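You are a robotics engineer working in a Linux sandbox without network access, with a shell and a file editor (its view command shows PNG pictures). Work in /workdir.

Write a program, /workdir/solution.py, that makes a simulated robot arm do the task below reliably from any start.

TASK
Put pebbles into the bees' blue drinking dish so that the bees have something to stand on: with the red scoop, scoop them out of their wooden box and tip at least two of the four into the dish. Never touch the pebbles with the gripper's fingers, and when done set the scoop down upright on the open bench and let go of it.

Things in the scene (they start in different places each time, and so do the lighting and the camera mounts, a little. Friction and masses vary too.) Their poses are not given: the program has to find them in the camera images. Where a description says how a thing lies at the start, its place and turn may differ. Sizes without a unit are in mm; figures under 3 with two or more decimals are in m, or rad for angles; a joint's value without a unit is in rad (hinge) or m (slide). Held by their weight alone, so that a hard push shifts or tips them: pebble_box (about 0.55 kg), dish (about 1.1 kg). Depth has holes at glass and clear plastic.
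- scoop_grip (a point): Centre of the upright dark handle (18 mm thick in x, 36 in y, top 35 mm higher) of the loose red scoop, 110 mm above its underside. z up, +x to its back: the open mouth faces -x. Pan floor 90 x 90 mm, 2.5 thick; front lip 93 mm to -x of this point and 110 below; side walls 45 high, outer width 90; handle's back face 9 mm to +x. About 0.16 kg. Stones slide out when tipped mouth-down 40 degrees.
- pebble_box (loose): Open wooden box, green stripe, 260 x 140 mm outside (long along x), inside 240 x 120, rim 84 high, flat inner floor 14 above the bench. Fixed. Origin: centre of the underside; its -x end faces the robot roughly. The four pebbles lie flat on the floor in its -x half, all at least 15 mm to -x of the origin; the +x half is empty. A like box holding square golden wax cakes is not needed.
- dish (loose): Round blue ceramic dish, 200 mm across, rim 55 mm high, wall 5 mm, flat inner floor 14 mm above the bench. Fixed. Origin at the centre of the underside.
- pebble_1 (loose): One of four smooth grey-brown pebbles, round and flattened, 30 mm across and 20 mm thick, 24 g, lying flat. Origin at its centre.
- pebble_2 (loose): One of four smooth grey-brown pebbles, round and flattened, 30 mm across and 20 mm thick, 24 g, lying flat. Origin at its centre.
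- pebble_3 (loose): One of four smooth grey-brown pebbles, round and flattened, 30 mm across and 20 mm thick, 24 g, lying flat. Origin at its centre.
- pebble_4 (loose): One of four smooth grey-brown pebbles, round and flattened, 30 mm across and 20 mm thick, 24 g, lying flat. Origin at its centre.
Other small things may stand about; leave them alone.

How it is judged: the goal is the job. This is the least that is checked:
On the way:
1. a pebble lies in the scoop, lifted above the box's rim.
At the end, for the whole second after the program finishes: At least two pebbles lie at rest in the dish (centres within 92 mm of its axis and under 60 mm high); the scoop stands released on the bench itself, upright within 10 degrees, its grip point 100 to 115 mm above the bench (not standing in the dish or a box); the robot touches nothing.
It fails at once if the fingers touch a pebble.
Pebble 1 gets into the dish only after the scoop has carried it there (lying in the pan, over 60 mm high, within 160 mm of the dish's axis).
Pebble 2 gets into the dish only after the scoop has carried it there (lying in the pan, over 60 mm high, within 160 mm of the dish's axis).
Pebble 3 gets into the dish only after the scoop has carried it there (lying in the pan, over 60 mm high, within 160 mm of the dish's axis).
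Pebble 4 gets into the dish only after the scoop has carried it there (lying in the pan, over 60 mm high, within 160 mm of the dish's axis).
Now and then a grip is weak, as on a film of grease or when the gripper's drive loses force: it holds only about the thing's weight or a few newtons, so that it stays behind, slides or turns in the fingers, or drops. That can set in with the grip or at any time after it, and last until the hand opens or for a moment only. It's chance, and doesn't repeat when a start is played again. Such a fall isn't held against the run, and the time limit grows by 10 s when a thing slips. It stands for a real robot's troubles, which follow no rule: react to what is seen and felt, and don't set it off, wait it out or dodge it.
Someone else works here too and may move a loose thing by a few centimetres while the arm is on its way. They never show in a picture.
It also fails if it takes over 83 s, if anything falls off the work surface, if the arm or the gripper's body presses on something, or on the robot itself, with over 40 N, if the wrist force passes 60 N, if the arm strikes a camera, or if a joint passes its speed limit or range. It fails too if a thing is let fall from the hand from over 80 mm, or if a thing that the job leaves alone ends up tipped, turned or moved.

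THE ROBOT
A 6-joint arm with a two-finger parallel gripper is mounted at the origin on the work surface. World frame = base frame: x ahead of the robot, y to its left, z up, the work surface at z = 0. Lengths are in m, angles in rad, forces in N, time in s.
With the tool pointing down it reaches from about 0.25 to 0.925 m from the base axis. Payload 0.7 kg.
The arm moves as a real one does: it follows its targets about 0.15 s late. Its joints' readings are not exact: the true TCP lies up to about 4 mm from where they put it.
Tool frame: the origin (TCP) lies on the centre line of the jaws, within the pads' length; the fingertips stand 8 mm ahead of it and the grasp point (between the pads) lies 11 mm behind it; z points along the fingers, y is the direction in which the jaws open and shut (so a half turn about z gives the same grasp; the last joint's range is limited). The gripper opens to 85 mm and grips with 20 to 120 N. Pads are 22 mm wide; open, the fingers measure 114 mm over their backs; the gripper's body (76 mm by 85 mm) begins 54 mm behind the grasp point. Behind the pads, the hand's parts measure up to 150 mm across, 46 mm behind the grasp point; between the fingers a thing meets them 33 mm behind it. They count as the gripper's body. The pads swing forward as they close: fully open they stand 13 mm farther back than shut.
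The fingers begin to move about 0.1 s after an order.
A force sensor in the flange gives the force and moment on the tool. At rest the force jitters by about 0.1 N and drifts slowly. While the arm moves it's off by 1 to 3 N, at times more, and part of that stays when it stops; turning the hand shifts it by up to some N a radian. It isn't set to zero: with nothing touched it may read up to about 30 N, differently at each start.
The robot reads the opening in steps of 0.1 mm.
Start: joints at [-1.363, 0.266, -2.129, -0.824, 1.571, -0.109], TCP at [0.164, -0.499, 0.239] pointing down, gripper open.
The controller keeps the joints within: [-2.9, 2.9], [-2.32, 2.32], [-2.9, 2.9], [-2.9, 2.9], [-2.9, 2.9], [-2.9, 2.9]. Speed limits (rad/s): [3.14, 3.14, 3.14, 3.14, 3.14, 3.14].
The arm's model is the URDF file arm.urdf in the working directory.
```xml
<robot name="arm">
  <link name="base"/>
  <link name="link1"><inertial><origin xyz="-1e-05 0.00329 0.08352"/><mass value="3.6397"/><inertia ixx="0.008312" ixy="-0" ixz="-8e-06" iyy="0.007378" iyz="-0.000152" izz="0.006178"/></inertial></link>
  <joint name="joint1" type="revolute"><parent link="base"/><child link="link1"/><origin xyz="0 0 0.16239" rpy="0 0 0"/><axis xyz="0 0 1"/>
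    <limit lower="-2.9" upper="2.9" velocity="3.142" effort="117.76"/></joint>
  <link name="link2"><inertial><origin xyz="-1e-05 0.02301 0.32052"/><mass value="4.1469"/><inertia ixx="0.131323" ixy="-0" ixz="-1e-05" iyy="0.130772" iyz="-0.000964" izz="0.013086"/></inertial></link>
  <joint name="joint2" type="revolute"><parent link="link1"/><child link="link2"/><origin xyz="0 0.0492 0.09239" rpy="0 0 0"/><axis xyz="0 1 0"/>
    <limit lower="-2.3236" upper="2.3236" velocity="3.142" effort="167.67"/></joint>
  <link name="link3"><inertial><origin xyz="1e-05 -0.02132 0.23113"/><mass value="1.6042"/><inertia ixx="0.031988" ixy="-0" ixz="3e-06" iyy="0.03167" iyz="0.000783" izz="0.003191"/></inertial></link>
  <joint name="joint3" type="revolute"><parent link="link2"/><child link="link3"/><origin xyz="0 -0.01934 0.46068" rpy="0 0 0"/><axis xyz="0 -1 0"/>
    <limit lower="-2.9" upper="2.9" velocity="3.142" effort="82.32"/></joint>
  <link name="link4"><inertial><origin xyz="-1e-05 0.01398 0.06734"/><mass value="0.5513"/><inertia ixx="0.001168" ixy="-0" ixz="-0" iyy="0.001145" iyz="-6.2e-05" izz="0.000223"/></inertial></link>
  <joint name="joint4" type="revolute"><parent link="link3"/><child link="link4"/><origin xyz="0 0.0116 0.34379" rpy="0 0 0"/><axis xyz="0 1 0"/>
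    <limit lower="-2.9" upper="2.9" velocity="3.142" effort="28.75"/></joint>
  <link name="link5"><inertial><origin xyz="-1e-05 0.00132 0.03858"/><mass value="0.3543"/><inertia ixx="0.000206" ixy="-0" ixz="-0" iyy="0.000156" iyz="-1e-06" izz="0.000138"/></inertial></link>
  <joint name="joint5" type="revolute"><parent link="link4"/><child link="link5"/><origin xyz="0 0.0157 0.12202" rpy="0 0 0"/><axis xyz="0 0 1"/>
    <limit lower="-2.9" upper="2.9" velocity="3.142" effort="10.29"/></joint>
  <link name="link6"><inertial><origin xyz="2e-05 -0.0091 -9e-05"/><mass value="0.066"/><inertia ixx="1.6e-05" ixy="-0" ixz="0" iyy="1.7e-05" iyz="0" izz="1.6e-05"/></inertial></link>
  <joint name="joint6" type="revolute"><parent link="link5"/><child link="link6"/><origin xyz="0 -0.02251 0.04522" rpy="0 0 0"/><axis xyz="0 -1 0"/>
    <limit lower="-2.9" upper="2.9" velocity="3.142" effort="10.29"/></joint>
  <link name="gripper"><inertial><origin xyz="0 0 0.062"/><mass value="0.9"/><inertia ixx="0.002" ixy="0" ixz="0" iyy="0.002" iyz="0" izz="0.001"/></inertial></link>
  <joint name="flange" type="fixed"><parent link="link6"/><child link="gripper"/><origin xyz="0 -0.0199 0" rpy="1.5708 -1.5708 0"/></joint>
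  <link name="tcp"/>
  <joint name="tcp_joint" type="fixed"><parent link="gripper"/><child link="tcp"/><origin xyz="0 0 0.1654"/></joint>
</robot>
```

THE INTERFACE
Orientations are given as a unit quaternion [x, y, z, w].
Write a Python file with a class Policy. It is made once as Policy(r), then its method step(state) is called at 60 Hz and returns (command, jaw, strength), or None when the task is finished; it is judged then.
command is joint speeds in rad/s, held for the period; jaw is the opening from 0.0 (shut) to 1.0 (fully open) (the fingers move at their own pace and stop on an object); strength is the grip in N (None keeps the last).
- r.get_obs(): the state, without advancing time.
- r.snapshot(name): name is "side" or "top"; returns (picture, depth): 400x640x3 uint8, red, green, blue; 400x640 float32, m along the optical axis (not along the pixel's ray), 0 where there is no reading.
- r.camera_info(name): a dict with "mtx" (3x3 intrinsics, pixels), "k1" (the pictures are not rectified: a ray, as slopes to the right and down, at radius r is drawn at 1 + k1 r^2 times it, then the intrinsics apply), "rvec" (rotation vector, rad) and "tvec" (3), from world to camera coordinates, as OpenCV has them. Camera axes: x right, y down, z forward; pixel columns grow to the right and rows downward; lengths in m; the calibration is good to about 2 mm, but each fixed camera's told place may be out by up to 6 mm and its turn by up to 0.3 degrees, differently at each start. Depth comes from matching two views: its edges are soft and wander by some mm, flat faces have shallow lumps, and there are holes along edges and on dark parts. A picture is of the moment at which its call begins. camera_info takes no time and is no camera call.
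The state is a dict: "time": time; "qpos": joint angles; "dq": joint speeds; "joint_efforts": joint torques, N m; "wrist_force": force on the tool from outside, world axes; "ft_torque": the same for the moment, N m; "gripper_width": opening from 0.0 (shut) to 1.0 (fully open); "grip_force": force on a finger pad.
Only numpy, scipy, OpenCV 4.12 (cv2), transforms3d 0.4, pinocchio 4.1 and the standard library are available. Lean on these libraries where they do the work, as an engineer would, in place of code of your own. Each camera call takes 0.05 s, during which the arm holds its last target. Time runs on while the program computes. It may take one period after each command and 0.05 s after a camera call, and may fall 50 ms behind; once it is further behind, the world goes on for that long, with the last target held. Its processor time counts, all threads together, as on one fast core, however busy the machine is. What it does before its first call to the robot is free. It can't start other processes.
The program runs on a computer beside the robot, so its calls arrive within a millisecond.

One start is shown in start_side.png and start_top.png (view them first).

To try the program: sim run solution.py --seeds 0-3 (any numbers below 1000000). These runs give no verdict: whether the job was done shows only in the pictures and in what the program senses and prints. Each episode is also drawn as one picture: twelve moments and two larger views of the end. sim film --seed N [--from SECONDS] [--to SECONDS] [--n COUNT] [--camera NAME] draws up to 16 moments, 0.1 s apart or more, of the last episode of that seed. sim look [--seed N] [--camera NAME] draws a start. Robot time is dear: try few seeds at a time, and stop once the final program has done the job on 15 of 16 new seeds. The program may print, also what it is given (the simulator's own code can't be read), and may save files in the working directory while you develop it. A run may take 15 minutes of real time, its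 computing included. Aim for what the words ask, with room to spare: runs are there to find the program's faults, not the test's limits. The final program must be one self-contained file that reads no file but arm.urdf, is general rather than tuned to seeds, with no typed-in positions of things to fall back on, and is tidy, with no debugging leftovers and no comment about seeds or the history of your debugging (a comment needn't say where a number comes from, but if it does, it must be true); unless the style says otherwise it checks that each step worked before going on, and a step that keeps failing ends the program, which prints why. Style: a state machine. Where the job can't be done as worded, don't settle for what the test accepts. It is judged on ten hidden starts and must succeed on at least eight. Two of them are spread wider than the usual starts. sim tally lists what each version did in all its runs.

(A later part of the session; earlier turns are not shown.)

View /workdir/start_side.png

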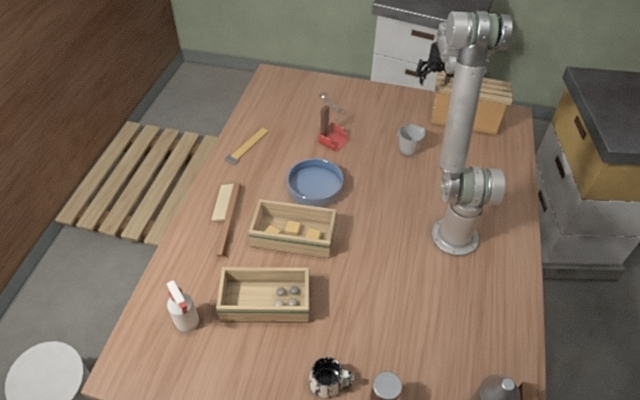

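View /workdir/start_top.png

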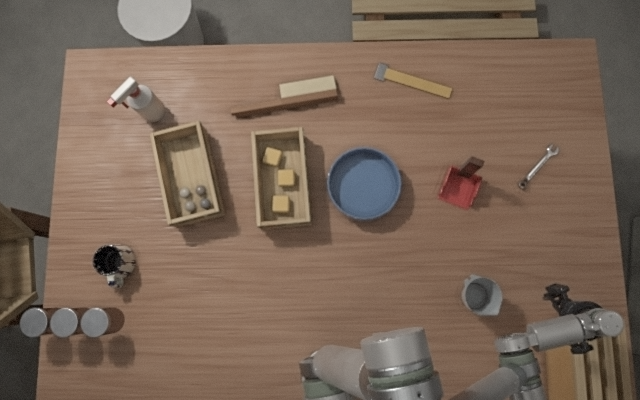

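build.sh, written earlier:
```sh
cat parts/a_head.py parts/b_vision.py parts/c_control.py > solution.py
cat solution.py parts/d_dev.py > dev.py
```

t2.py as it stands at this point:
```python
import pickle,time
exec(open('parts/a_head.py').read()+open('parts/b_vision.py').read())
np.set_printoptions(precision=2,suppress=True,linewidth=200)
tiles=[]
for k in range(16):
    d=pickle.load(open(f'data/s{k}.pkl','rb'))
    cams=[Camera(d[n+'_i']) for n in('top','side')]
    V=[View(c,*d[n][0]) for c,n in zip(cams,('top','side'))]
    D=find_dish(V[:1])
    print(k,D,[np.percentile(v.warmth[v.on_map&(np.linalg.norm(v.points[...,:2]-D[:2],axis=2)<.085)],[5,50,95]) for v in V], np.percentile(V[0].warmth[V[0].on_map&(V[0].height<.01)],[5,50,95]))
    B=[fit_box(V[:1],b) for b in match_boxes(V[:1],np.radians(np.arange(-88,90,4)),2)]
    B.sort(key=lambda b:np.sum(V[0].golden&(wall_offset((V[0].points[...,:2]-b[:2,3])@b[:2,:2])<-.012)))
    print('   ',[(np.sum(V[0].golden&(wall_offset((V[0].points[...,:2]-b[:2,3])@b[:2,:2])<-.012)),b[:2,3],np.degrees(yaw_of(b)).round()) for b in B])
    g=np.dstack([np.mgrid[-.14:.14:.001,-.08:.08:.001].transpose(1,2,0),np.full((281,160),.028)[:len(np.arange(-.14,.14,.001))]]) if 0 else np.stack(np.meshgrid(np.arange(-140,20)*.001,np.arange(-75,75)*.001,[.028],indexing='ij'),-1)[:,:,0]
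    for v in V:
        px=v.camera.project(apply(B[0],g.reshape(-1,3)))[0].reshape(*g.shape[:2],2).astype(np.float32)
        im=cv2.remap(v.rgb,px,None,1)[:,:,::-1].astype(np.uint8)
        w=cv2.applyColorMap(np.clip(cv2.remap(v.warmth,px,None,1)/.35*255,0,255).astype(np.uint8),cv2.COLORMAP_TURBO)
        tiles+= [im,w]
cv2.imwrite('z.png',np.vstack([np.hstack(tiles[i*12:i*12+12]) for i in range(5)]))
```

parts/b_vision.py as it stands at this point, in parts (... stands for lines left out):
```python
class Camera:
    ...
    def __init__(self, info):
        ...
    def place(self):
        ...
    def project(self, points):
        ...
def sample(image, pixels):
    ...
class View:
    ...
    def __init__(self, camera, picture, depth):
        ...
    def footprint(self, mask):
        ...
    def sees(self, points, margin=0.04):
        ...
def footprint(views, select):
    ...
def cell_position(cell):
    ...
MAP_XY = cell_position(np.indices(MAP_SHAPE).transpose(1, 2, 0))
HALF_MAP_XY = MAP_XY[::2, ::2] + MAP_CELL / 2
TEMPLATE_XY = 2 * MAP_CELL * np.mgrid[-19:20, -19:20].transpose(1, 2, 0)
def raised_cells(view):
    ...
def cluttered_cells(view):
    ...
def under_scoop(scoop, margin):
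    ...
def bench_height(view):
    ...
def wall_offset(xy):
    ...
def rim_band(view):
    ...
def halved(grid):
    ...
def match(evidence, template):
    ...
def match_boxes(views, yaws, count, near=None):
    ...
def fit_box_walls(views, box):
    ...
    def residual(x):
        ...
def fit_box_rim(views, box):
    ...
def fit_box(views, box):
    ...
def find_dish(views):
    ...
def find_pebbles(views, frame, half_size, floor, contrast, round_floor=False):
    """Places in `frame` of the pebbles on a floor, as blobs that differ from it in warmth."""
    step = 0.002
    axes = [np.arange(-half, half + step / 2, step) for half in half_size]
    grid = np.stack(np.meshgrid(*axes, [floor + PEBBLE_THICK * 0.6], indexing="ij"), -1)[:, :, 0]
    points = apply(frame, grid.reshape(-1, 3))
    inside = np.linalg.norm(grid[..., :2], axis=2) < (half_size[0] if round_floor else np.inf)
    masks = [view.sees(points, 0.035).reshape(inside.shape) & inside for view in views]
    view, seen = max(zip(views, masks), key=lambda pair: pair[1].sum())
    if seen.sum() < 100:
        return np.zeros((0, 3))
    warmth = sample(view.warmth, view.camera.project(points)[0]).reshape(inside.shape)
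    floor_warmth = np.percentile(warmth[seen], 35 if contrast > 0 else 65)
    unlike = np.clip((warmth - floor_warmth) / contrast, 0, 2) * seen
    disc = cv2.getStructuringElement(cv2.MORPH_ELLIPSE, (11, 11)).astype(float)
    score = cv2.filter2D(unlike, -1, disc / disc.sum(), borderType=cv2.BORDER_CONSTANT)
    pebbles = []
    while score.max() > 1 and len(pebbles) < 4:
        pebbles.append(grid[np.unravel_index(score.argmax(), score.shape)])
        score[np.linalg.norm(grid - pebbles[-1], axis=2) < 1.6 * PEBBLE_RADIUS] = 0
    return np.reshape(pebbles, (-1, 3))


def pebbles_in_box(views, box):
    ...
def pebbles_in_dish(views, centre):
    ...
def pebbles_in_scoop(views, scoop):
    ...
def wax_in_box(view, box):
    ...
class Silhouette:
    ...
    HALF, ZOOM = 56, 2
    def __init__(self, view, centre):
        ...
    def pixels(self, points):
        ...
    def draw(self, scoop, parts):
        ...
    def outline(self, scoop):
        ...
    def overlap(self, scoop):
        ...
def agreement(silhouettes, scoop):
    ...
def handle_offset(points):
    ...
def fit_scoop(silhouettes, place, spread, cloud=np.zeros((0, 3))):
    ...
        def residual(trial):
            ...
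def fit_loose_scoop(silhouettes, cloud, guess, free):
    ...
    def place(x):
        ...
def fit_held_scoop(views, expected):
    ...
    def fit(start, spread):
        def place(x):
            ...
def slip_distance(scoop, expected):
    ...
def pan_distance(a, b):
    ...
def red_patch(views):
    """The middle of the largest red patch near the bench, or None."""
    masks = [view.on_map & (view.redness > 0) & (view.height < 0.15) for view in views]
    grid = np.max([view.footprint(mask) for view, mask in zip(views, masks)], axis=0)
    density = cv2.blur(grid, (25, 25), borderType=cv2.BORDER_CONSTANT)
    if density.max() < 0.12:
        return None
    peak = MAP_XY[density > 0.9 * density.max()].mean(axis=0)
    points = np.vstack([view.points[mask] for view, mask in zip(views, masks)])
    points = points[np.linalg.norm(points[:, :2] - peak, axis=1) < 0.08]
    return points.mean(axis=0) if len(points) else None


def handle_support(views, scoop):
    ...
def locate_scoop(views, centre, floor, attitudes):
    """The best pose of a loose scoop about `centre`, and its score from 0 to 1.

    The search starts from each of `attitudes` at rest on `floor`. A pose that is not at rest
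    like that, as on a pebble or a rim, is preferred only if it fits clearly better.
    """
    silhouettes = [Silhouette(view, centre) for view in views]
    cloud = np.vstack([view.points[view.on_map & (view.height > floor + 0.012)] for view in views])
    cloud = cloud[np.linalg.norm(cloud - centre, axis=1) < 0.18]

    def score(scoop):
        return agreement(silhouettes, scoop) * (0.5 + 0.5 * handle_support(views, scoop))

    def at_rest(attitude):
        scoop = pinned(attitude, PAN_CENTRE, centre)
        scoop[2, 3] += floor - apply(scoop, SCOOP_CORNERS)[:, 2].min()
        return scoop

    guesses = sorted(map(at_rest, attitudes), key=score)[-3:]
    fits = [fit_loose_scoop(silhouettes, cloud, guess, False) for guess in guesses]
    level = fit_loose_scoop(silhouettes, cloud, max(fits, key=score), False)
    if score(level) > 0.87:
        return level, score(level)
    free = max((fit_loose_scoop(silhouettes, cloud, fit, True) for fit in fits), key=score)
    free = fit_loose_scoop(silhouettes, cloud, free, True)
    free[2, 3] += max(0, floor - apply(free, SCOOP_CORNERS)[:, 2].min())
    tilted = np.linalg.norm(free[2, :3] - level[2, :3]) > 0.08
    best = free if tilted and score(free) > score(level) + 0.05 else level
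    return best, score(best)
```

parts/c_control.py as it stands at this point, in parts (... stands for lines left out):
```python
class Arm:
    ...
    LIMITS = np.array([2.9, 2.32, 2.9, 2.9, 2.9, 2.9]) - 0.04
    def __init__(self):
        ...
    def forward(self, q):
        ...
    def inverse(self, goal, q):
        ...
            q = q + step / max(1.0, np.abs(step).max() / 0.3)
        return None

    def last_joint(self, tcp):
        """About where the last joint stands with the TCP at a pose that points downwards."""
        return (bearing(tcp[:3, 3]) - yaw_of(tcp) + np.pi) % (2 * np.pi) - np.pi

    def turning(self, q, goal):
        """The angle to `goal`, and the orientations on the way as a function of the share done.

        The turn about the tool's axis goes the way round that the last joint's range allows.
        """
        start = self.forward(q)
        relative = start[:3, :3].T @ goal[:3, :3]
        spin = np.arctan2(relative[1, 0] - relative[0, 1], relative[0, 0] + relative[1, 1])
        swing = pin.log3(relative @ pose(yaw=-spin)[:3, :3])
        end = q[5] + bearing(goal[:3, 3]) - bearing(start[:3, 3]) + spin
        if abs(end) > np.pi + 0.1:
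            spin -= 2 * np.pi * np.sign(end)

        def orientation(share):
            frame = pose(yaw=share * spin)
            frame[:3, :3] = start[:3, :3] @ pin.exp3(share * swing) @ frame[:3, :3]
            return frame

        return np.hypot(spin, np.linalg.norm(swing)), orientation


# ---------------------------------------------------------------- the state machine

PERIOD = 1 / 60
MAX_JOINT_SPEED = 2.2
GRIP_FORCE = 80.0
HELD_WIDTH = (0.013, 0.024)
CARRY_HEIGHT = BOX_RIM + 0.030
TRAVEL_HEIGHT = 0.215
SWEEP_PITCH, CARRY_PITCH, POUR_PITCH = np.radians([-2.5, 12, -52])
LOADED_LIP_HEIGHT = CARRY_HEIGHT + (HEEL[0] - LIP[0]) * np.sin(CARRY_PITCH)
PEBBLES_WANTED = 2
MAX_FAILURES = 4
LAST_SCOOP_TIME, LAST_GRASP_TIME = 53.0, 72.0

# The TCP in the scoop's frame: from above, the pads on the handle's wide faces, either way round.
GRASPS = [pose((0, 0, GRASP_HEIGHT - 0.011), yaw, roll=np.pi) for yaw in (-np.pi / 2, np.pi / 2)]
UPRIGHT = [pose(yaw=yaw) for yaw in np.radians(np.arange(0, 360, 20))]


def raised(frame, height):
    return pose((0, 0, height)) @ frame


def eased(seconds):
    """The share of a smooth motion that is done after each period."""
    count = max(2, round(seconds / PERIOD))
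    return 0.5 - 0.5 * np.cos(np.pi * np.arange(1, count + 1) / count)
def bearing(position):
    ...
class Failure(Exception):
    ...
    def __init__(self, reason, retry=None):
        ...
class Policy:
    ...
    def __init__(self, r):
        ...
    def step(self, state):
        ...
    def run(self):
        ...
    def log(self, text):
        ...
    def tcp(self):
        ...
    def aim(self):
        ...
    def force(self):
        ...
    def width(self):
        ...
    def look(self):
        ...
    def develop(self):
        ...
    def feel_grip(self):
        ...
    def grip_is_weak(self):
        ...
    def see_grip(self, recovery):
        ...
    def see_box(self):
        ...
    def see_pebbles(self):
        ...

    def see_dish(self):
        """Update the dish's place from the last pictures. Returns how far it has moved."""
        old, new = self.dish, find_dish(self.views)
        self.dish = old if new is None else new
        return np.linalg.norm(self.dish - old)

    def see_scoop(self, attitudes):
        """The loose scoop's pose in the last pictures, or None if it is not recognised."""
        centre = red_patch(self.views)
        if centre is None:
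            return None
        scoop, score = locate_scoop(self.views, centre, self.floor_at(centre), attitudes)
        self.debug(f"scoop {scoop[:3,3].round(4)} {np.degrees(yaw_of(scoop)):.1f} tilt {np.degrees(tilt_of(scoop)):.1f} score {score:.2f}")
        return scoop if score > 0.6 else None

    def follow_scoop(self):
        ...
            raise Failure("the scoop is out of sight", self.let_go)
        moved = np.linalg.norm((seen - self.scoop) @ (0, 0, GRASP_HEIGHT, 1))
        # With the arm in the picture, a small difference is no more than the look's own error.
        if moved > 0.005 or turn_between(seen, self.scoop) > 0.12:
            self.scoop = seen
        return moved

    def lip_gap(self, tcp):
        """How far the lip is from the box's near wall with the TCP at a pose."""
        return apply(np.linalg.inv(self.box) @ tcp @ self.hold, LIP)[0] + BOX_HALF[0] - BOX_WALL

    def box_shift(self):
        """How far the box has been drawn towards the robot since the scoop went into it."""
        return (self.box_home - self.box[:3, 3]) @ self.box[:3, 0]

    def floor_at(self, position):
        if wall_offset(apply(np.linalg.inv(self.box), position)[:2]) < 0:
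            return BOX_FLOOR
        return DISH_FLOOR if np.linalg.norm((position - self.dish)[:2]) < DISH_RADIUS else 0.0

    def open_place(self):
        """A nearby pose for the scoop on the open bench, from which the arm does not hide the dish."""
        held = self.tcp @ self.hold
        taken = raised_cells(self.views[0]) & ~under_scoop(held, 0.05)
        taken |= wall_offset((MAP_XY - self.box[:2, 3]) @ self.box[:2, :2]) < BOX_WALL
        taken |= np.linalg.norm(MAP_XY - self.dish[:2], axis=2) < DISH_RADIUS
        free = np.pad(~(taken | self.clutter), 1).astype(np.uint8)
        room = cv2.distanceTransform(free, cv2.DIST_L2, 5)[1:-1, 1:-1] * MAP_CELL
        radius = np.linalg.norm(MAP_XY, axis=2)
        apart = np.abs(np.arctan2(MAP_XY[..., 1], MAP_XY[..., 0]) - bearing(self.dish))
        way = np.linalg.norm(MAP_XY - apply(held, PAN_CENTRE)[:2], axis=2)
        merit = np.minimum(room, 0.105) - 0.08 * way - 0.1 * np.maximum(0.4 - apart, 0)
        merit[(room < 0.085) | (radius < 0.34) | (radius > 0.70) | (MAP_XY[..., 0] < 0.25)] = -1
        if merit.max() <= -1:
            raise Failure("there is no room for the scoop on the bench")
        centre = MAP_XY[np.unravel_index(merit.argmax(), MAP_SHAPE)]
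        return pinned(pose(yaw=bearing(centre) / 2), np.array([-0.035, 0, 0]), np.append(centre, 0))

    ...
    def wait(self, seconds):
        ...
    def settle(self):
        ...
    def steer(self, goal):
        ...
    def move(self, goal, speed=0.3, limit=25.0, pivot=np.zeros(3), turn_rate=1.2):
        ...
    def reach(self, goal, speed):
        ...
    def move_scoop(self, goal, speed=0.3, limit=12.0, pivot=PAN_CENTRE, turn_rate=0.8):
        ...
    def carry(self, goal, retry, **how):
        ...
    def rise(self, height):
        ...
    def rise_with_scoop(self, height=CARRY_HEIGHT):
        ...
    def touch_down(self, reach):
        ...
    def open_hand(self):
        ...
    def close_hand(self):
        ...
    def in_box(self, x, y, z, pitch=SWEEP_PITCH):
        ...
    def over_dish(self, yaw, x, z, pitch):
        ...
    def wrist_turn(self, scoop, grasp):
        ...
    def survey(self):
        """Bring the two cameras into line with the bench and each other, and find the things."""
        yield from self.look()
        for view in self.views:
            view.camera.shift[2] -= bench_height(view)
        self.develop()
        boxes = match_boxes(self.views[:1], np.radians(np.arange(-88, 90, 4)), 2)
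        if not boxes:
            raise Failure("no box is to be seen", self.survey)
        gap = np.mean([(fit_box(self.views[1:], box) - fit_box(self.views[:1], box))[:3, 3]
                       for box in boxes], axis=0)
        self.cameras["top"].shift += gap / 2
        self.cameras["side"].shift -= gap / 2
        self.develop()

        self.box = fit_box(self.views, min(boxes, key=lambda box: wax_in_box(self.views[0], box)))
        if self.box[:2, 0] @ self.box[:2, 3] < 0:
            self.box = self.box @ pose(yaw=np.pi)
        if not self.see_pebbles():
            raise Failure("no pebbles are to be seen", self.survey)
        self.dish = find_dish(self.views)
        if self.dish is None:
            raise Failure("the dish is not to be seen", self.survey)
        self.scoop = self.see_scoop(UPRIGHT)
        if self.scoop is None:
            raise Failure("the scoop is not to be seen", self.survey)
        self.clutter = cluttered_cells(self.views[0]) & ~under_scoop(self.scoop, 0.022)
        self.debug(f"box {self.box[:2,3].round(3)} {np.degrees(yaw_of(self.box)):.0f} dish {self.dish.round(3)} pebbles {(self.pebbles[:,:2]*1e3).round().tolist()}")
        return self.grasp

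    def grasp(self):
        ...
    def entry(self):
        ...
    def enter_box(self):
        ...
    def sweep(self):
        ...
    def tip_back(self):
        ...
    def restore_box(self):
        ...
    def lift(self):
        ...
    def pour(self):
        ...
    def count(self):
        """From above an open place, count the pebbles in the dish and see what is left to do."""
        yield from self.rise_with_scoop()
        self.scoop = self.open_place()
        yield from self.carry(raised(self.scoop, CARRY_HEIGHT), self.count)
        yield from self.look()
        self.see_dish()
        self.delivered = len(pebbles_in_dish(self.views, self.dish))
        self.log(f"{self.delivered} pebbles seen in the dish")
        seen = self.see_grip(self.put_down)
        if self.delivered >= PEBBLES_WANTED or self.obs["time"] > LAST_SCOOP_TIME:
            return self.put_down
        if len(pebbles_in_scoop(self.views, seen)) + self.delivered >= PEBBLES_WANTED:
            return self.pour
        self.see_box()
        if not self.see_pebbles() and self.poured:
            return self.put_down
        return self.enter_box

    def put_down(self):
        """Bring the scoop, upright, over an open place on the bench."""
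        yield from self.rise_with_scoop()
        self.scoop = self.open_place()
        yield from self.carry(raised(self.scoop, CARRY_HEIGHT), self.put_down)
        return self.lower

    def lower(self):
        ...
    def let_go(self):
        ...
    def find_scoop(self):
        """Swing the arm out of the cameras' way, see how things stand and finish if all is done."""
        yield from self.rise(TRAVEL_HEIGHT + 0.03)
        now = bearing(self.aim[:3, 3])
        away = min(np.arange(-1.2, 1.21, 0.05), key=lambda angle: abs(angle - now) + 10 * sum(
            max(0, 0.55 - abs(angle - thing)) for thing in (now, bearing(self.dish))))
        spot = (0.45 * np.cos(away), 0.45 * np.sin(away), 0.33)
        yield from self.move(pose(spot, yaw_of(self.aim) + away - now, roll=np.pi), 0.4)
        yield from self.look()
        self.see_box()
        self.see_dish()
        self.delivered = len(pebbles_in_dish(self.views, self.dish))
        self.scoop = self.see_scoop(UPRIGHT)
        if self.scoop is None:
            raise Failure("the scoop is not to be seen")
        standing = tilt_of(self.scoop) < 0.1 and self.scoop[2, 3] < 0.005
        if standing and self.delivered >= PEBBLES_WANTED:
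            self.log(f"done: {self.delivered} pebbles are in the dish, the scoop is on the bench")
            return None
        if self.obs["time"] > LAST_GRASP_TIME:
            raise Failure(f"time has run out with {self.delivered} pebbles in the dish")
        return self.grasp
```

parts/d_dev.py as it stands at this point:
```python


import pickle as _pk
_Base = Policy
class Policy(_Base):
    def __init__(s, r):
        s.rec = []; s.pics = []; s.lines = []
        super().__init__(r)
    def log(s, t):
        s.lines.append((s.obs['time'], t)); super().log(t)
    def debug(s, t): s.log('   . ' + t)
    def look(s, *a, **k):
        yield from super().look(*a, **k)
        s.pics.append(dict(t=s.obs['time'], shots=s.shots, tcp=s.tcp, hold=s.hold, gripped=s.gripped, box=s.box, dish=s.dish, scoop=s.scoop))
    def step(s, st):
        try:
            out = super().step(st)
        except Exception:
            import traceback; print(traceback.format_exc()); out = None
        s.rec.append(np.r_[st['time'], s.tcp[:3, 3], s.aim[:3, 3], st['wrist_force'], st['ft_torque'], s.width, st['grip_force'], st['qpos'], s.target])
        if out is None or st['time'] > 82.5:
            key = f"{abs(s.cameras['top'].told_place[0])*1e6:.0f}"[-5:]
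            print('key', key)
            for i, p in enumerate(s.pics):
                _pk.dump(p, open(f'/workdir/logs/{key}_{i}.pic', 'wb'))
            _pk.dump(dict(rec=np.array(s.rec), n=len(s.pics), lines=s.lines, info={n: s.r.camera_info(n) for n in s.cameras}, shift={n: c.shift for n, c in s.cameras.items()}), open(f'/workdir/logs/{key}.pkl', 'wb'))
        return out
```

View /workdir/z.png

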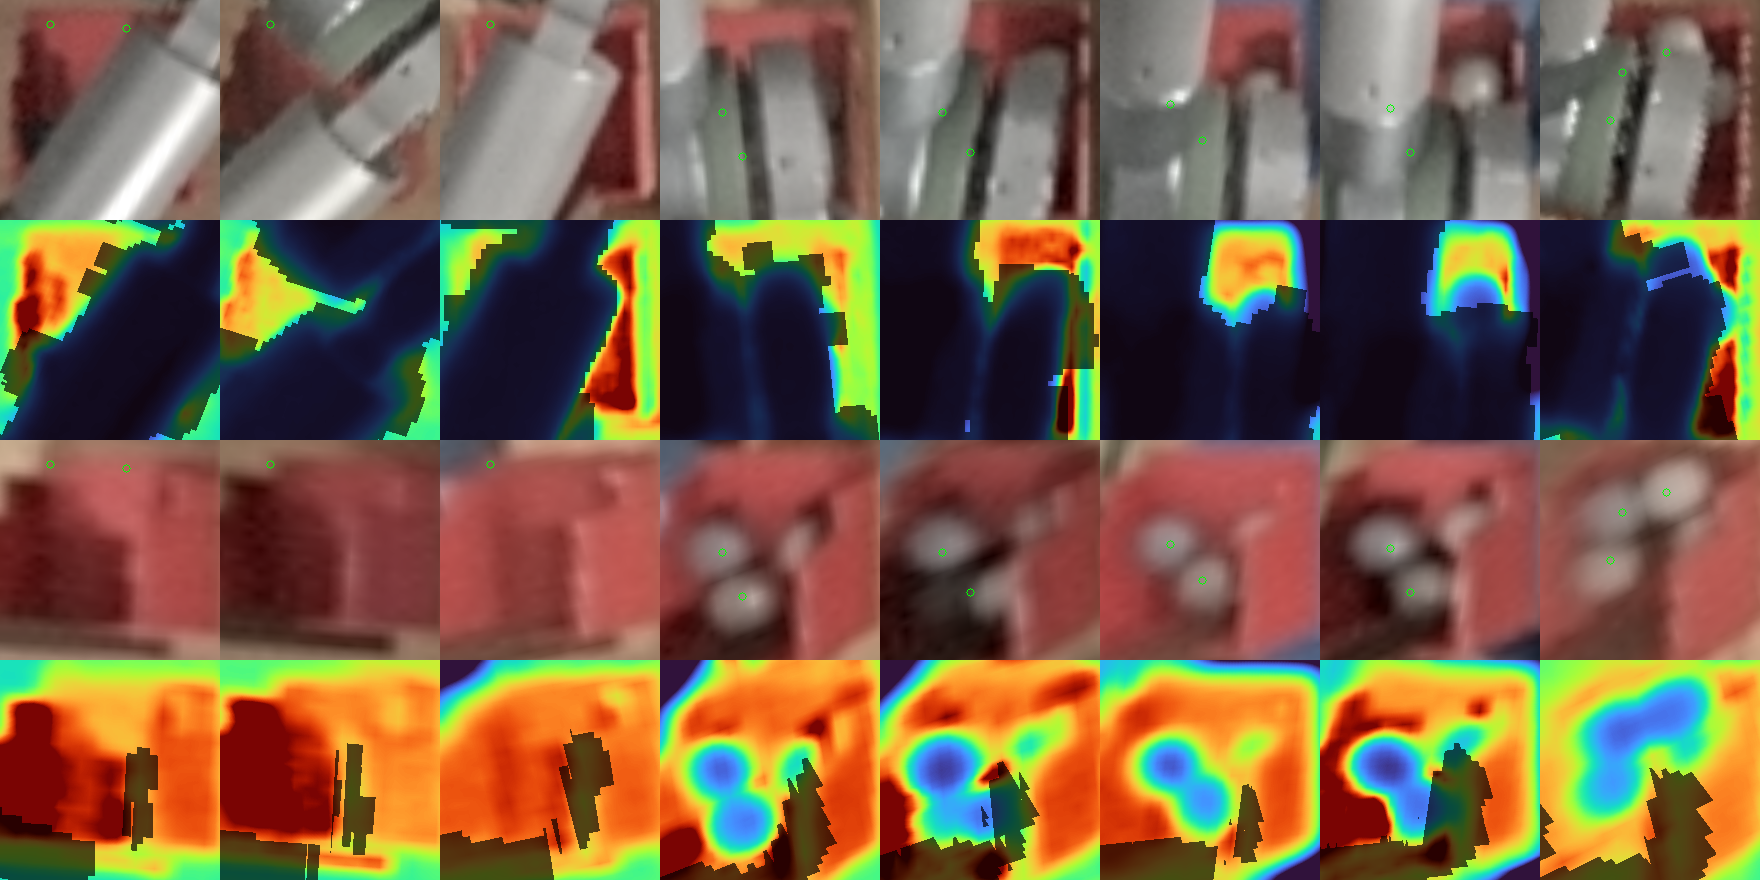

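```bash
cd /workdir; python - <<'E'
s=open('parts/b_vision.py').read()
s=s.replace('''    warmth = sample(view.warmth, view.camera.project(points)[0]).reshape(inside.shape)
    floor_warmth = np.percentile(warmth[seen], 35 if contrast > 0 else 65)
    unlike = np.clip((warmth - floor_warmth) / contrast, 0, 2) * seen
''','''    pixels, depths = view.camera.project(points)
    warmth = sample(view.warmth, pixels).reshape(inside.shape)
    beyond = (sample(view.depth, pixels) > depths + 0.03).reshape(inside.shape)
    floor_warmth = min(np.percentile(warmth[seen], 35 if contrast > 0 else 65), 0.36)
    unlike = np.clip((warmth - floor_warmth) / contrast, 0, 2) * (seen & ~beyond)
''')
s=s.replace('''        scoop[2, 3] += floor - apply(scoop, SCOOP_CORNERS)[:, 2].min()
        return scoop
''','''        drop = apply(scoop, SCOOP_CORNERS)[:, 2].min() - floor
        scoop[2, 3] -= drop if drop < 0.02 else 0
        return scoop
''')
s=s.replace("guesses = sorted(map(at_rest, attitudes), key=score)[-3:]","guesses = sorted(map(at_rest, attitudes), key=score)[-max(3, len(attitudes) // 12):]")
s=s.replace("(view.redness > 0) & (view.height < 0.15)","(view.redness > 0) & (view.height < 0.18)")
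open('parts/b_vision.py','w').write(s)

s=open('parts/c_control.py').read()
s=s.replace('''np.radians(np.arange(0, 360, 20))]
''','''np.radians(np.arange(0, 360, 20))]
# A fallen scoop lies on its back, on its face or on a side.
FALLEN = [attitude @ pose(pitch=pitch, roll=roll) for attitude in UPRIGHT
          for pitch, roll in np.radians([(90, 0), (-120, 0), (0, 97), (0, -97)])]
''')
s=s.replace('''        self.scoop = self.see_scoop(UPRIGHT)
        if self.scoop is None:
            raise Failure("the scoop is not to be seen")
''','''        self.scoop = self.see_scoop(UPRIGHT, least=0.85)
        if self.scoop is None:
            self.scoop = self.see_scoop(UPRIGHT + FALLEN)
        if self.scoop is None:
            raise Failure("the scoop is not to be seen", self.find_scoop)
''')
s=s.replace("def see_scoop(self, attitudes):","def see_scoop(self, attitudes, least=0.6):").replace("if score > 0.6 else","if score > least else")
s=s.replace('''with {self.delivered} pebbles in the dish")
        return self.grasp
''','''with {self.delivered} pebbles in the dish")
        return self.grasp if tilt_of(self.scoop) < 0.4 else self.stand_up

    def plan_stand_up(self, place):
        """The TCP's pose on the fallen scoop's handle, and the scoop's pose upright at `place`.

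        The hand is slanted to the handle so that it comes from above, and leans away from the
        base once the scoop is upright.
        """
        plans = []
        for yaw, slant, skew in itertools.product(np.radians([0, 90, 180, 270]),
                                                  np.radians([-75, -45, 45, 75]), (-0.5, 0, 0.5)):
            grasp = pose((0, 0, GRASP_HEIGHT - 0.004), yaw, roll=np.pi) @ pose(pitch=slant)
            pick = self.scoop @ grasp @ pose((0, 0, TCP_AHEAD))
            pick = raised(pick, max(0, self.floor_at(pick[:3, 3]) + 0.015 - pick[2, 3]))
            facing = bearing(place) + skew - bearing(-grasp[:3, 2])
            upright = pinned(pose(yaw=facing), PAN_CENTRE, place)
            joints = [self.arm.solve(pick), self.arm.solve(upright @ np.linalg.inv(self.scoop) @ pick)]
            if pick[2, 2] < -0.6 and all(q is not None for q in joints):
                cost = pick[2, 2] + abs(pick[2, 1]) + 0.1 * abs(skew) + 0.01 * abs(joints[1][5])
                plans.append((cost, pick, upright))
        if not plans:
            raise Failure("the fallen scoop cannot be grasped")
        return min(plans, key=lambda plan: plan[0])[1:]

    def stand_up(self):
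        """Pick up the fallen scoop and turn it upright over an open place."""
        pick, upright = self.plan_stand_up(apply(self.open_place(self.scoop), PAN_CENTRE))
        for view in self.views[:1]:
            if len(pebbles_near(view, pick[:3, 3])):
                raise Failure("a pebble lies too near the handle for the fingers")
        self.jaw = 0.7
        yield from self.reach(raised(pick @ pose((0, 0, -0.06)), 0.12), 0.3)
        yield from self.reach(pick @ pose((0, 0, -0.06)), 0.15)
        yield from self.reach(pick, 0.06)
        yield from self.close_hand()
        self.gripped = self.hold = np.linalg.inv(pick) @ self.scoop
        yield from self.rise_with_scoop(CARRY_HEIGHT + 0.04)
        yield from self.carry(raised(upright, CARRY_HEIGHT + 0.04), self.stand_up, turn_rate=1.0)
        yield from self.look()
        self.see_grip(self.lower)
        return self.lower
''')
s=s.replace('''        for view in self.views[:1]:
            if len(pebbles_near(view, pick[:3, 3])):
                raise Failure("a pebble lies too near the handle for the fingers")
''','''        if pick[2, 3] < 0.06 and self.pebble_near_fingers(pick):
            raise Failure("a pebble lies where the fingers would have to go")
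''')
s=s.replace("self.stand_up, turn_rate=1.0)","self.put_down, turn_rate=1.0)")
s=s.replace('''    def lip_gap(''','''    def pebble_near_fingers(self, tcp):
        position = tcp[:3, 3]
        frame = pose((*position[:2], 0), bearing(tcp[:3, 1]))
        floor = self.floor_at(position)
        contrast = 0.11 if np.linalg.norm((position - self.dish)[:2]) < DISH_RADIUS else -0.05
        pebbles = find_pebbles(self.views, frame, (0.07, 0.036), floor, contrast)
        return np.any(np.abs(pebbles[:, 0]) > 0.024)

    def lip_gap(''')
s=s.replace('''    def open_place(self):
        """A nearby pose for the scoop on the open bench, from which the arm does not hide the dish."""
        held = self.tcp @ self.hold
        taken = raised_cells(self.views[0]) & ~under_scoop(held, 0.05)
''','''    def open_place(self, scoop):
        """A pose on the open bench near `scoop`, from which the arm does not hide the dish."""
        taken = raised_cells(self.views[0]) & ~under_scoop(scoop, 0.05)
''').replace("apply(held, PAN_CENTRE)[:2]","apply(scoop, PAN_CENTRE)[:2]").replace("self.open_place()","self.open_place(self.tcp @ self.hold)")
s=s.replace("(radius > 0.70)","(radius > 0.64)")
s=s.replace("HELD_WIDTH = (0.013, 0.024)","TCP_AHEAD = 0.011\nHELD_WIDTH = (0.013, 0.045)").replace("GRASP_HEIGHT - 0.011","GRASP_HEIGHT - TCP_AHEAD")
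s=s.replace('''    def turning(''','''    def solve(self, tcp):
        """Joint angles for a pose with the elbow up, or None."""
        for last in (self.last_joint(tcp), 0.0):
            q = self.inverse(tcp, np.array([bearing(tcp[:3, 3]), 0.3, -2.0, -0.8, np.pi / 2, last]))
            if q is not None and -2.7 < q[2] < -0.4 and 0.4 < q[4] < 2.7:
                return q
        return None

    def turning(''')
open('parts/c_control.py','w').write(s)

s=open('parts/d_dev.py').read()
s=s.replace("        s.rec.append(",'''        key = f"{abs(s.cameras['top'].told_place[0])*1e6:.0f}"[-5:]
        if out is not None and key in INJECT:
            state, delay, kind = INJECT[key]
            t0 = [t for t, x in s.lines if x == state]
            if t0 and 0 < st['time'] - t0[0] - delay < 0.6 and kind == 'drop':
                out = (out[0], 0.25, out[2])
            if t0 and st['time'] - t0[0] > delay and kind == 'weak':
                s.handle_gave_way = True; INJECT.pop(key)
        s.rec.append(''')
s=s.replace("_Base = Policy","import json\nINJECT = json.load(open('/workdir/inject.json'))\n_Base = Policy")
open('parts/d_dev.py','w').write(s)
E
sh build.sh; rm logs/*
echo '{"07353":["enter_box",0.6,"drop"],"35449":["sweep",0.5,"weak"],"38404":["pour",5.5,"drop"],"18871":["count",1.0,"drop"],"09887":["pour",0.8,"drop"],"31547":["enter_box",1.2,"drop"]}' > inject.json
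time sim run dev.py --seeds 7,10,11,12,13,14,16,17 > run2.txt; grep -v -e 'drawn' run2.txt | cut -c1-170 | grep -v '\. \(touch\|dish\|box\)'
```

```text
seed 7: ran (34.98 s, 1.2 s of it while the program computed)
  peaks (forces smoothed over 0.04 s; joint_speed as a share of its limit): {'wrist_N': 12.37, 'joint_speed': 0.45}
  printed:
      0.2 s  survey
      0.3 s     . scoop [ 0.5376 -0.3436  0.    ] 10.3 tilt 0.0 score 0.94
      0.3 s  grasp
      2.6 s     . scoop [ 0.5367 -0.3447  0.    ] 6.3 tilt 0.0 score 0.88
      4.1 s     . scoop [ 0.5373 -0.3448  0.    ] 2.5 tilt 0.0 score 0.89
      6.2 s     . hold [0.1 0.  0.3] turn 0.2 score 0.89 w 0.0171 g 78
      6.2 s  enter_box
      7.6 s     . hold [ 1.5 -1.   0.5] turn 0.4 score 0.91 w 0.0171 g 78
     10.3 s  sweep
     12.6 s  tip_back
     12.8 s     . gap 2.0 shift 4.2
     14.1 s  restore_box
     14.6 s     . shift 5.2
     16.1 s     . shift 1.2
     16.1 s  lift
     17.6 s     . hold [ 1.1 -3.2 -0.9] turn 0.0 score 0.93 w 0.0171 g 78
     17.6 s  2 pebbles seen in the scoop
     17.6 s  pour
     19.4 s     . hold [-0.1 -3.4 -1.4] turn 0.2 score 0.91 w 0.0171 g 78
     24.6 s  count
     26.7 s  4 pebbles seen in the dish
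     26.7 s     . hold [-0.3 -1.8  0.3] turn 0.0 score 0.93 w 0.0171 g 78
     26.7 s  put_down
     27.1 s  lower
     30.1 s  let_go
     31.1 s  find_scoop
     33.5 s     . scoop [0.2859 0.2736 0.    ] 22.9 tilt 0.0 score 0.93
     33.5 s  done: 4 pebbles are in the dish, the scoop is on the bench
    key 98598
seed 10: ran (34.01 s, 1.74 s of it while the program computed)
  peaks (forces smoothed over 0.04 s; joint_speed as a share of its limit): {'wrist_N': 12.72, 'joint_speed': 0.44}
  printed:
      0.2 s  survey
      0.3 s     . scoop [ 0.5743 -0.3211  0.    ] 16.2 tilt 0.0 score 0.74
      0.3 s  grasp
      2.9 s     . scoop [ 0.5751 -0.3207  0.    ] 16.8 tilt 0.0 score 0.82
      4.4 s     . scoop [ 0.5771 -0.3251  0.    ] 11.4 tilt 0.0 score 0.85
      6.6 s     . hold [-1.4  0.2  0.9] turn 0.1 score 0.91 w 0.0171 g 78
      6.6 s  enter_box
      9.3 s     . hold [ 0.3 -4.6  2.5] turn 0.1 score 0.93 w 0.0171 g 78
     11.9 s  sweep
     14.2 s  tip_back
     14.3 s     . gap 1.7 shift 1.2
     15.6 s  restore_box
     16.1 s     . shift 1.2
     16.1 s  lift
     17.4 s     . hold [ 1.6 -5.1  1.4] turn 0.1 score 0.80 w 0.0171 g 78
     17.4 s  4 pebbles seen in the scoop
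     17.4 s  pour
     19.1 s     . hold [-0.1 -4.1 -0.8] turn 0.1 score 0.81 w 0.0171 g 78
     24.3 s  count
     26.3 s  4 pebbles seen in the dish
     26.3 s     . hold [ 1.2 -2.9  2.7] turn 0.1 score 0.94 w 0.0171 g 78
     26.3 s  put_down
     26.6 s  lower
     29.2 s  let_go
     30.3 s  find_scoop
     32.5 s     . scoop [0.3782 0.2134 0.    ] 16.7 tilt 0.0 score 0.91
     32.5 s  done: 4 pebbles are in the dish, the scoop is on the bench
    key 37271
seed 11: ran (12.52 s, 1.86 s of it while the program computed)
  peaks (forces smoothed over 0.04 s; joint_speed as a share of its limit): {'wrist_N': 5.47, 'joint_speed': 0.37}
  printed:
      0.2 s  survey
      0.3 s     . scoop [ 0.508  -0.3905  0.    ] -5.4 tilt 0.0 score 0.89
      0.3 s  grasp
      2.6 s     . scoop [ 0.5079 -0.3899  0.    ] -5.6 tilt 0.0 score 0.89
      4.0 s     . scoop [ 0.5081 -0.3904  0.    ] -6.8 tilt 0.0 score 0.87
      6.1 s     . hold [-0.  -1.5 -0.2] turn 0.1 score 0.93 w 0.0171 g 78
      6.1 s  enter_box
      7.0 s  enter_box failed: the scoop ran into something
      7.0 s  enter_box
      7.5 s  enter_box failed: the scoop has left the fingers
      7.5 s  let_go
      8.7 s  find_scoop
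     10.3 s     . scoop [ 0.4621 -0.177   0.042 ] -173.4 tilt 0.0 score 0.38
     10.3 s     . scoop [ 0.5122 -0.1711  0.0996] 25.0 tilt 120.0 score 0.70
     10.3 s  stand_up
     10.3 s  stand_up failed: a pebble lies where the fingers would have to go
     10.3 s  giving up, because a pebble lies where the fingers would have to go
    key 07353
seed 12: ran (56.63 s, 4.01 s of it while the program computed)
  peaks (forces smoothed over 0.04 s; joint_speed as a share of its limit): {'wrist_N': 25.45, 'joint_speed': 0.56}
  printed:
      0.2 s  survey
      0.3 s     . scoop [0.4973 0.3858 0.    ] 11.5 tilt 0.0 score 0.89
      0.3 s  grasp
      3.8 s     . scoop [0.4972 0.3849 0.    ] 12.0 tilt 0.0 score 0.85
      5.3 s     . scoop [0.4963 0.386  0.    ] 12.6 tilt 0.0 score 0.88
      7.3 s     . hold [ 0. -0. -0.] turn 0.0 score 0.88 w 0.0171 g 78
      7.3 s  enter_box
      9.3 s     . hold [ 0.8  0.2 -0.7] turn 0.2 score 0.82 w 0.0171 g 78
     12.2 s  sweep
     14.5 s  tip_back
     14.8 s     . gap 1.1 shift 3.3
     16.1 s  restore_box
     16.5 s     . shift 4.0
     18.1 s     . shift -0.2
     18.1 s  lift
     19.5 s     . hold [ 1.  -0.9 -0.9] turn 0.1 score 0.88 w 0.0171 g 78
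     19.5 s  3 pebbles seen in the scoop
     19.5 s  pour
     21.1 s     . hold [-1.  -1.5 -2.6] turn 0.1 score 0.88 w 0.0171 g 78
     26.3 s  count
     28.0 s  count failed: the scoop has left the fingers
     28.0 s  let_go
     29.2 s  find_scoop
     30.7 s     . scoop [ 0.3577 -0.2924  0.0475] 131.4 tilt 0.0 score 0.32
     30.7 s     . scoop [ 0.3668 -0.3028  0.023 ] -53.7 tilt 90.0 score 0.85
     30.7 s  stand_up
     34.8 s  stand_up failed: the hand ran into something
     34.8 s  let_go
     35.6 s  find_scoop
     38.3 s     . scoop [ 0.3391 -0.3034  0.0463] 163.1 tilt 0.0 score 0.32
     38.3 s     . scoop [ 0.3693 -0.3023  0.0252] 34.9 tilt 89.5 score 0.91
     38.3 s  stand_up
     41.6 s  stand_up failed: the hand ran into something
     41.6 s  let_go
     42.4 s  find_scoop
     45.1 s     . scoop [ 0.3405 -0.3032  0.0456] 161.6 tilt 0.0 score 0.32
     45.1 s     . scoop [ 0.3717 -0.3022  0.0254] 31.0 tilt 89.4 score 0.90
     45.1 s  stand_up
     48.4 s  stand_up failed: the hand ran into something
     48.4 s  let_go
     49.2 s  find_scoop
     51.9 s     . scoop [ 0.3592 -0.2947  0.0463] 129.8 tilt 0.0 score 0.33
     51.9 s     . scoop [ 0.3698 -0.3013  0.0254] 34.1 tilt 89.6 score 0.91
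     51.9 s  stand_up
     55.2 s  stand_up failed: the hand ran into something
     55.2 s  giving up, because the hand ran into something
    key 18871
seed 13: ran (43.93 s, 1.39 s of it while the program computed)
  peaks (forces smoothed over 0.04 s; joint_speed as a share of its limit): {'wrist_N': 12.55, 'joint_speed': 0.64}; upsets: ['scoop was moved 32 mm at 1.4 s']
  printed:
      0.1 s  survey
      0.2 s     . scoop [ 0.4974 -0.3405  0.    ] -7.6 tilt 0.0 score 0.91
      0.2 s  grasp
      2.4 s     . scoop [ 0.4794 -0.3663  0.    ] -6.6 tilt 0.0 score 0.92
      3.9 s     . scoop [ 0.4801 -0.3663  0.    ] -7.3 tilt 0.0 score 0.94
      5.9 s     . hold [-0.1 -0.2  0.5] turn 0.1 score 0.93 w 0.0171 g 77
      5.9 s  enter_box
      7.9 s     . hold [ 1.5 -0.7  1.1] turn 0.2 score 0.92 w 0.0171 g 77
     10.5 s  sweep
     12.8 s  tip_back
     13.0 s     . gap 0.1 shift 0.1
     14.3 s  restore_box
     14.7 s     . shift 0.2
     15.3 s  restore_box failed: the grip is too weak to carry the pebbles
     15.3 s  lower
     17.4 s  let_go
     18.5 s  find_scoop
     20.7 s     . scoop [0.5868 0.0766 0.014 ] -3.6 tilt 0.0 score 0.86
     20.7 s  grasp
     23.9 s     . scoop [0.5862 0.0773 0.014 ] -4.4 tilt 0.0 score 0.73
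     25.4 s     . scoop [0.5867 0.0769 0.014 ] -4.0 tilt 0.0 score 0.81
     27.5 s     . hold [-0.1  0.6  0.4] turn 0.0 score 0.85 w 0.0171 g 78
     27.5 s  pour
     28.9 s     . hold [0.6 0.4 0.3] turn 0.0 score 0.88 w 0.0171 g 78
     34.1 s  count
     36.1 s  4 pebbles seen in the dish
     36.1 s     . hold [ 0.4 -0.3  0.4] turn 0.0 score 0.93 w 0.0171 g 78
     36.1 s  put_down
     36.4 s  lower
     39.2 s  let_go
     40.3 s  find_scoop
     42.5 s     . scoop [ 0.438  -0.3233  0.    ] -18.4 tilt 0.0 score 0.91
     42.5 s  done: 4 pebbles are in the dish, the scoop is on the bench
    key 35449
seed 14: ran (14.23 s, 0.95 s of it while the program computed)
  peaks (forces smoothed over 0.04 s; joint_speed as a share of its limit): {'wrist_N': 3.3, 'joint_speed': 0.62}
  printed:
      0.0 s  survey
      0.1 s     . scoop [ 0.4854 -0.3588  0.    ] 3.9 tilt 0.0 score 0.90
      0.1 s  grasp
      2.0 s     . scoop [ 0.4849 -0.3589  0.    ] 2.0 tilt 0.0 score 0.90
      3.4 s     . scoop [ 0.4859 -0.3587  0.    ] 3.9 tilt 0.0 score 0.89
      5.6 s     . hold [-0.5 -0.4  0.6] turn 0.1 score 0.91 w 0.0171 g 78
      5.6 s  enter_box
      7.5 s  enter_box failed: the scoop has left the fingers
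      7.5 s  let_go
      8.8 s  find_scoop
     10.5 s     . scoop [0.6129 0.0962 0.0784] -165.9 tilt 54.8 score 0.37
     10.5 s     . scoop [0.6292 0.101  0.009 ] 19.7 tilt 90.0 score 0.85
     10.5 s  stand_up
     12.9 s  stand_up failed: the way leads out of the arm's reach
     12.9 s  giving up, because the way leads out of the arm's reach
    key 31547
seed 16: ran (36.48 s, 1.4 s of it while the program computed)
  peaks (forces smoothed over 0.04 s; joint_speed as a share of its limit): {'wrist_N': 12.81, 'joint_speed': 0.51}; upsets: ['scoop was moved 20 mm at 2.2 s']
  printed:
      0.1 s  survey
      0.2 s     . scoop [0.5561 0.3285 0.    ] 5.9 tilt 0.0 score 0.89
      0.2 s  grasp
      3.2 s     . scoop [0.5759 0.3259 0.    ] 5.7 tilt 0.0 score 0.86
      4.8 s     . scoop [0.5761 0.3254 0.    ] 5.2 tilt 0.0 score 0.90
      6.8 s     . hold [-0.9  0.7  0.1] turn 0.1 score 0.90 w 0.0171 g 78
      6.8 s  enter_box
      8.7 s     . hold [ 0.4 -1.1 -0.7] turn 0.1 score 0.90 w 0.0171 g 78
     11.7 s  sweep
     14.0 s  tip_back
     14.1 s     . gap 1.1 shift 0.2
     15.4 s  restore_box
     15.8 s     . shift 0.8
     15.8 s  lift
     17.3 s     . hold [ 0.8 -1.6 -1.5] turn 0.0 score 0.82 w 0.0171 g 78
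     17.3 s  3 pebbles seen in the scoop
     17.3 s  pour
     18.7 s     . hold [  2.3  -2.9 -30.5] turn 0.4 score 0.36 w 0.0212 g 0
     18.7 s  pour failed: the scoop is not to be seen in the hand
     18.7 s  put_down
     19.0 s  put_down failed: the scoop has left the fingers
     19.0 s  let_go
     20.2 s  find_scoop
     21.8 s     . scoop [0.5955 0.0767 0.014 ] -11.2 tilt 0.0 score 0.86
     21.8 s  grasp
     23.8 s     . scoop [0.5965 0.0787 0.014 ] -10.6 tilt 0.0 score 0.87
     25.3 s     . scoop [0.5961 0.0777 0.014 ] -11.5 tilt 0.0 score 0.84
     27.4 s     . hold [-0. -0. -0.] turn 0.0 score 0.87 w 0.0171 g 78
     27.4 s  count
     28.8 s  2 pebbles seen in the dish
     28.8 s     . hold [-2.   0.1  1.2] turn 0.1 score 0.92 w 0.0171 g 78
     28.8 s  put_down
     29.0 s  lower
     31.8 s  let_go
     32.9 s  find_scoop
     35.0 s     . scoop [0.4426 0.2644 0.    ] 15.7 tilt 0.0 score 0.90
     35.0 s  done: 2 pebbles are in the dish, the scoop is on the bench
    key 09887
seed 17: ran (34.43 s, 0.78 s of it while the program computed)
  peaks (forces smoothed over 0.04 s; joint_speed as a share of its limit): {'wrist_N': 12.62, 'joint_speed': 0.58}
  printed:
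      0.1 s  survey
      0.2 s     . scoop [0.4738 0.3174 0.    ] -6.7 tilt 0.0 score 0.95
      0.2 s  grasp
      3.2 s     . scoop [0.4731 0.3178 0.    ] -6.8 tilt 0.0 score 0.94
      4.6 s     . scoop [0.4733 0.3183 0.    ] -6.9 tilt 0.0 score 0.94
      6.7 s     . hold [-2.8  0.1  0.3] turn 0.0 score 0.93 w 0.0171 g 78
      6.7 s  enter_box
      9.1 s     . hold [ 0.  -1.8  0.1] turn 0.0 score 0.91 w 0.0171 g 78
     11.8 s  sweep
     14.1 s  tip_back
     14.2 s     . gap 3.2 shift 1.4
     15.5 s  restore_box
     16.0 s     . shift 1.2
     16.0 s  lift
     17.4 s     . hold [-1.  -0.8 -0. ] turn 0.1 score 0.89 w 0.0171 g 78
     17.4 s  3 pebbles seen in the scoop
     17.4 s  pour
     19.1 s     . hold [-0.2 -0.6 -1.3] turn 0.0 score 0.92 w 0.0171 g 78
     24.3 s  count
     26.5 s  4 pebbles seen in the dish
     26.5 s     . hold [  0.2   1.2 -19.5] turn 0.0 score 0.93 w 0.0163 g 82
     26.5 s  count failed: the scoop has slipped in the fingers
     26.5 s  put_down
     27.2 s  lower
     29.9 s  let_go
     31.0 s  find_scoop
     33.0 s     . scoop [0.4095 0.276  0.    ] 19.3 tilt 0.0 score 0.92
     33.0 s  done: 4 pebbles are in the dish, the scoop is on the bench
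    key 38404
8 run

real	6m21.647s
user	0m0.026s
sys	0m0.013s
```

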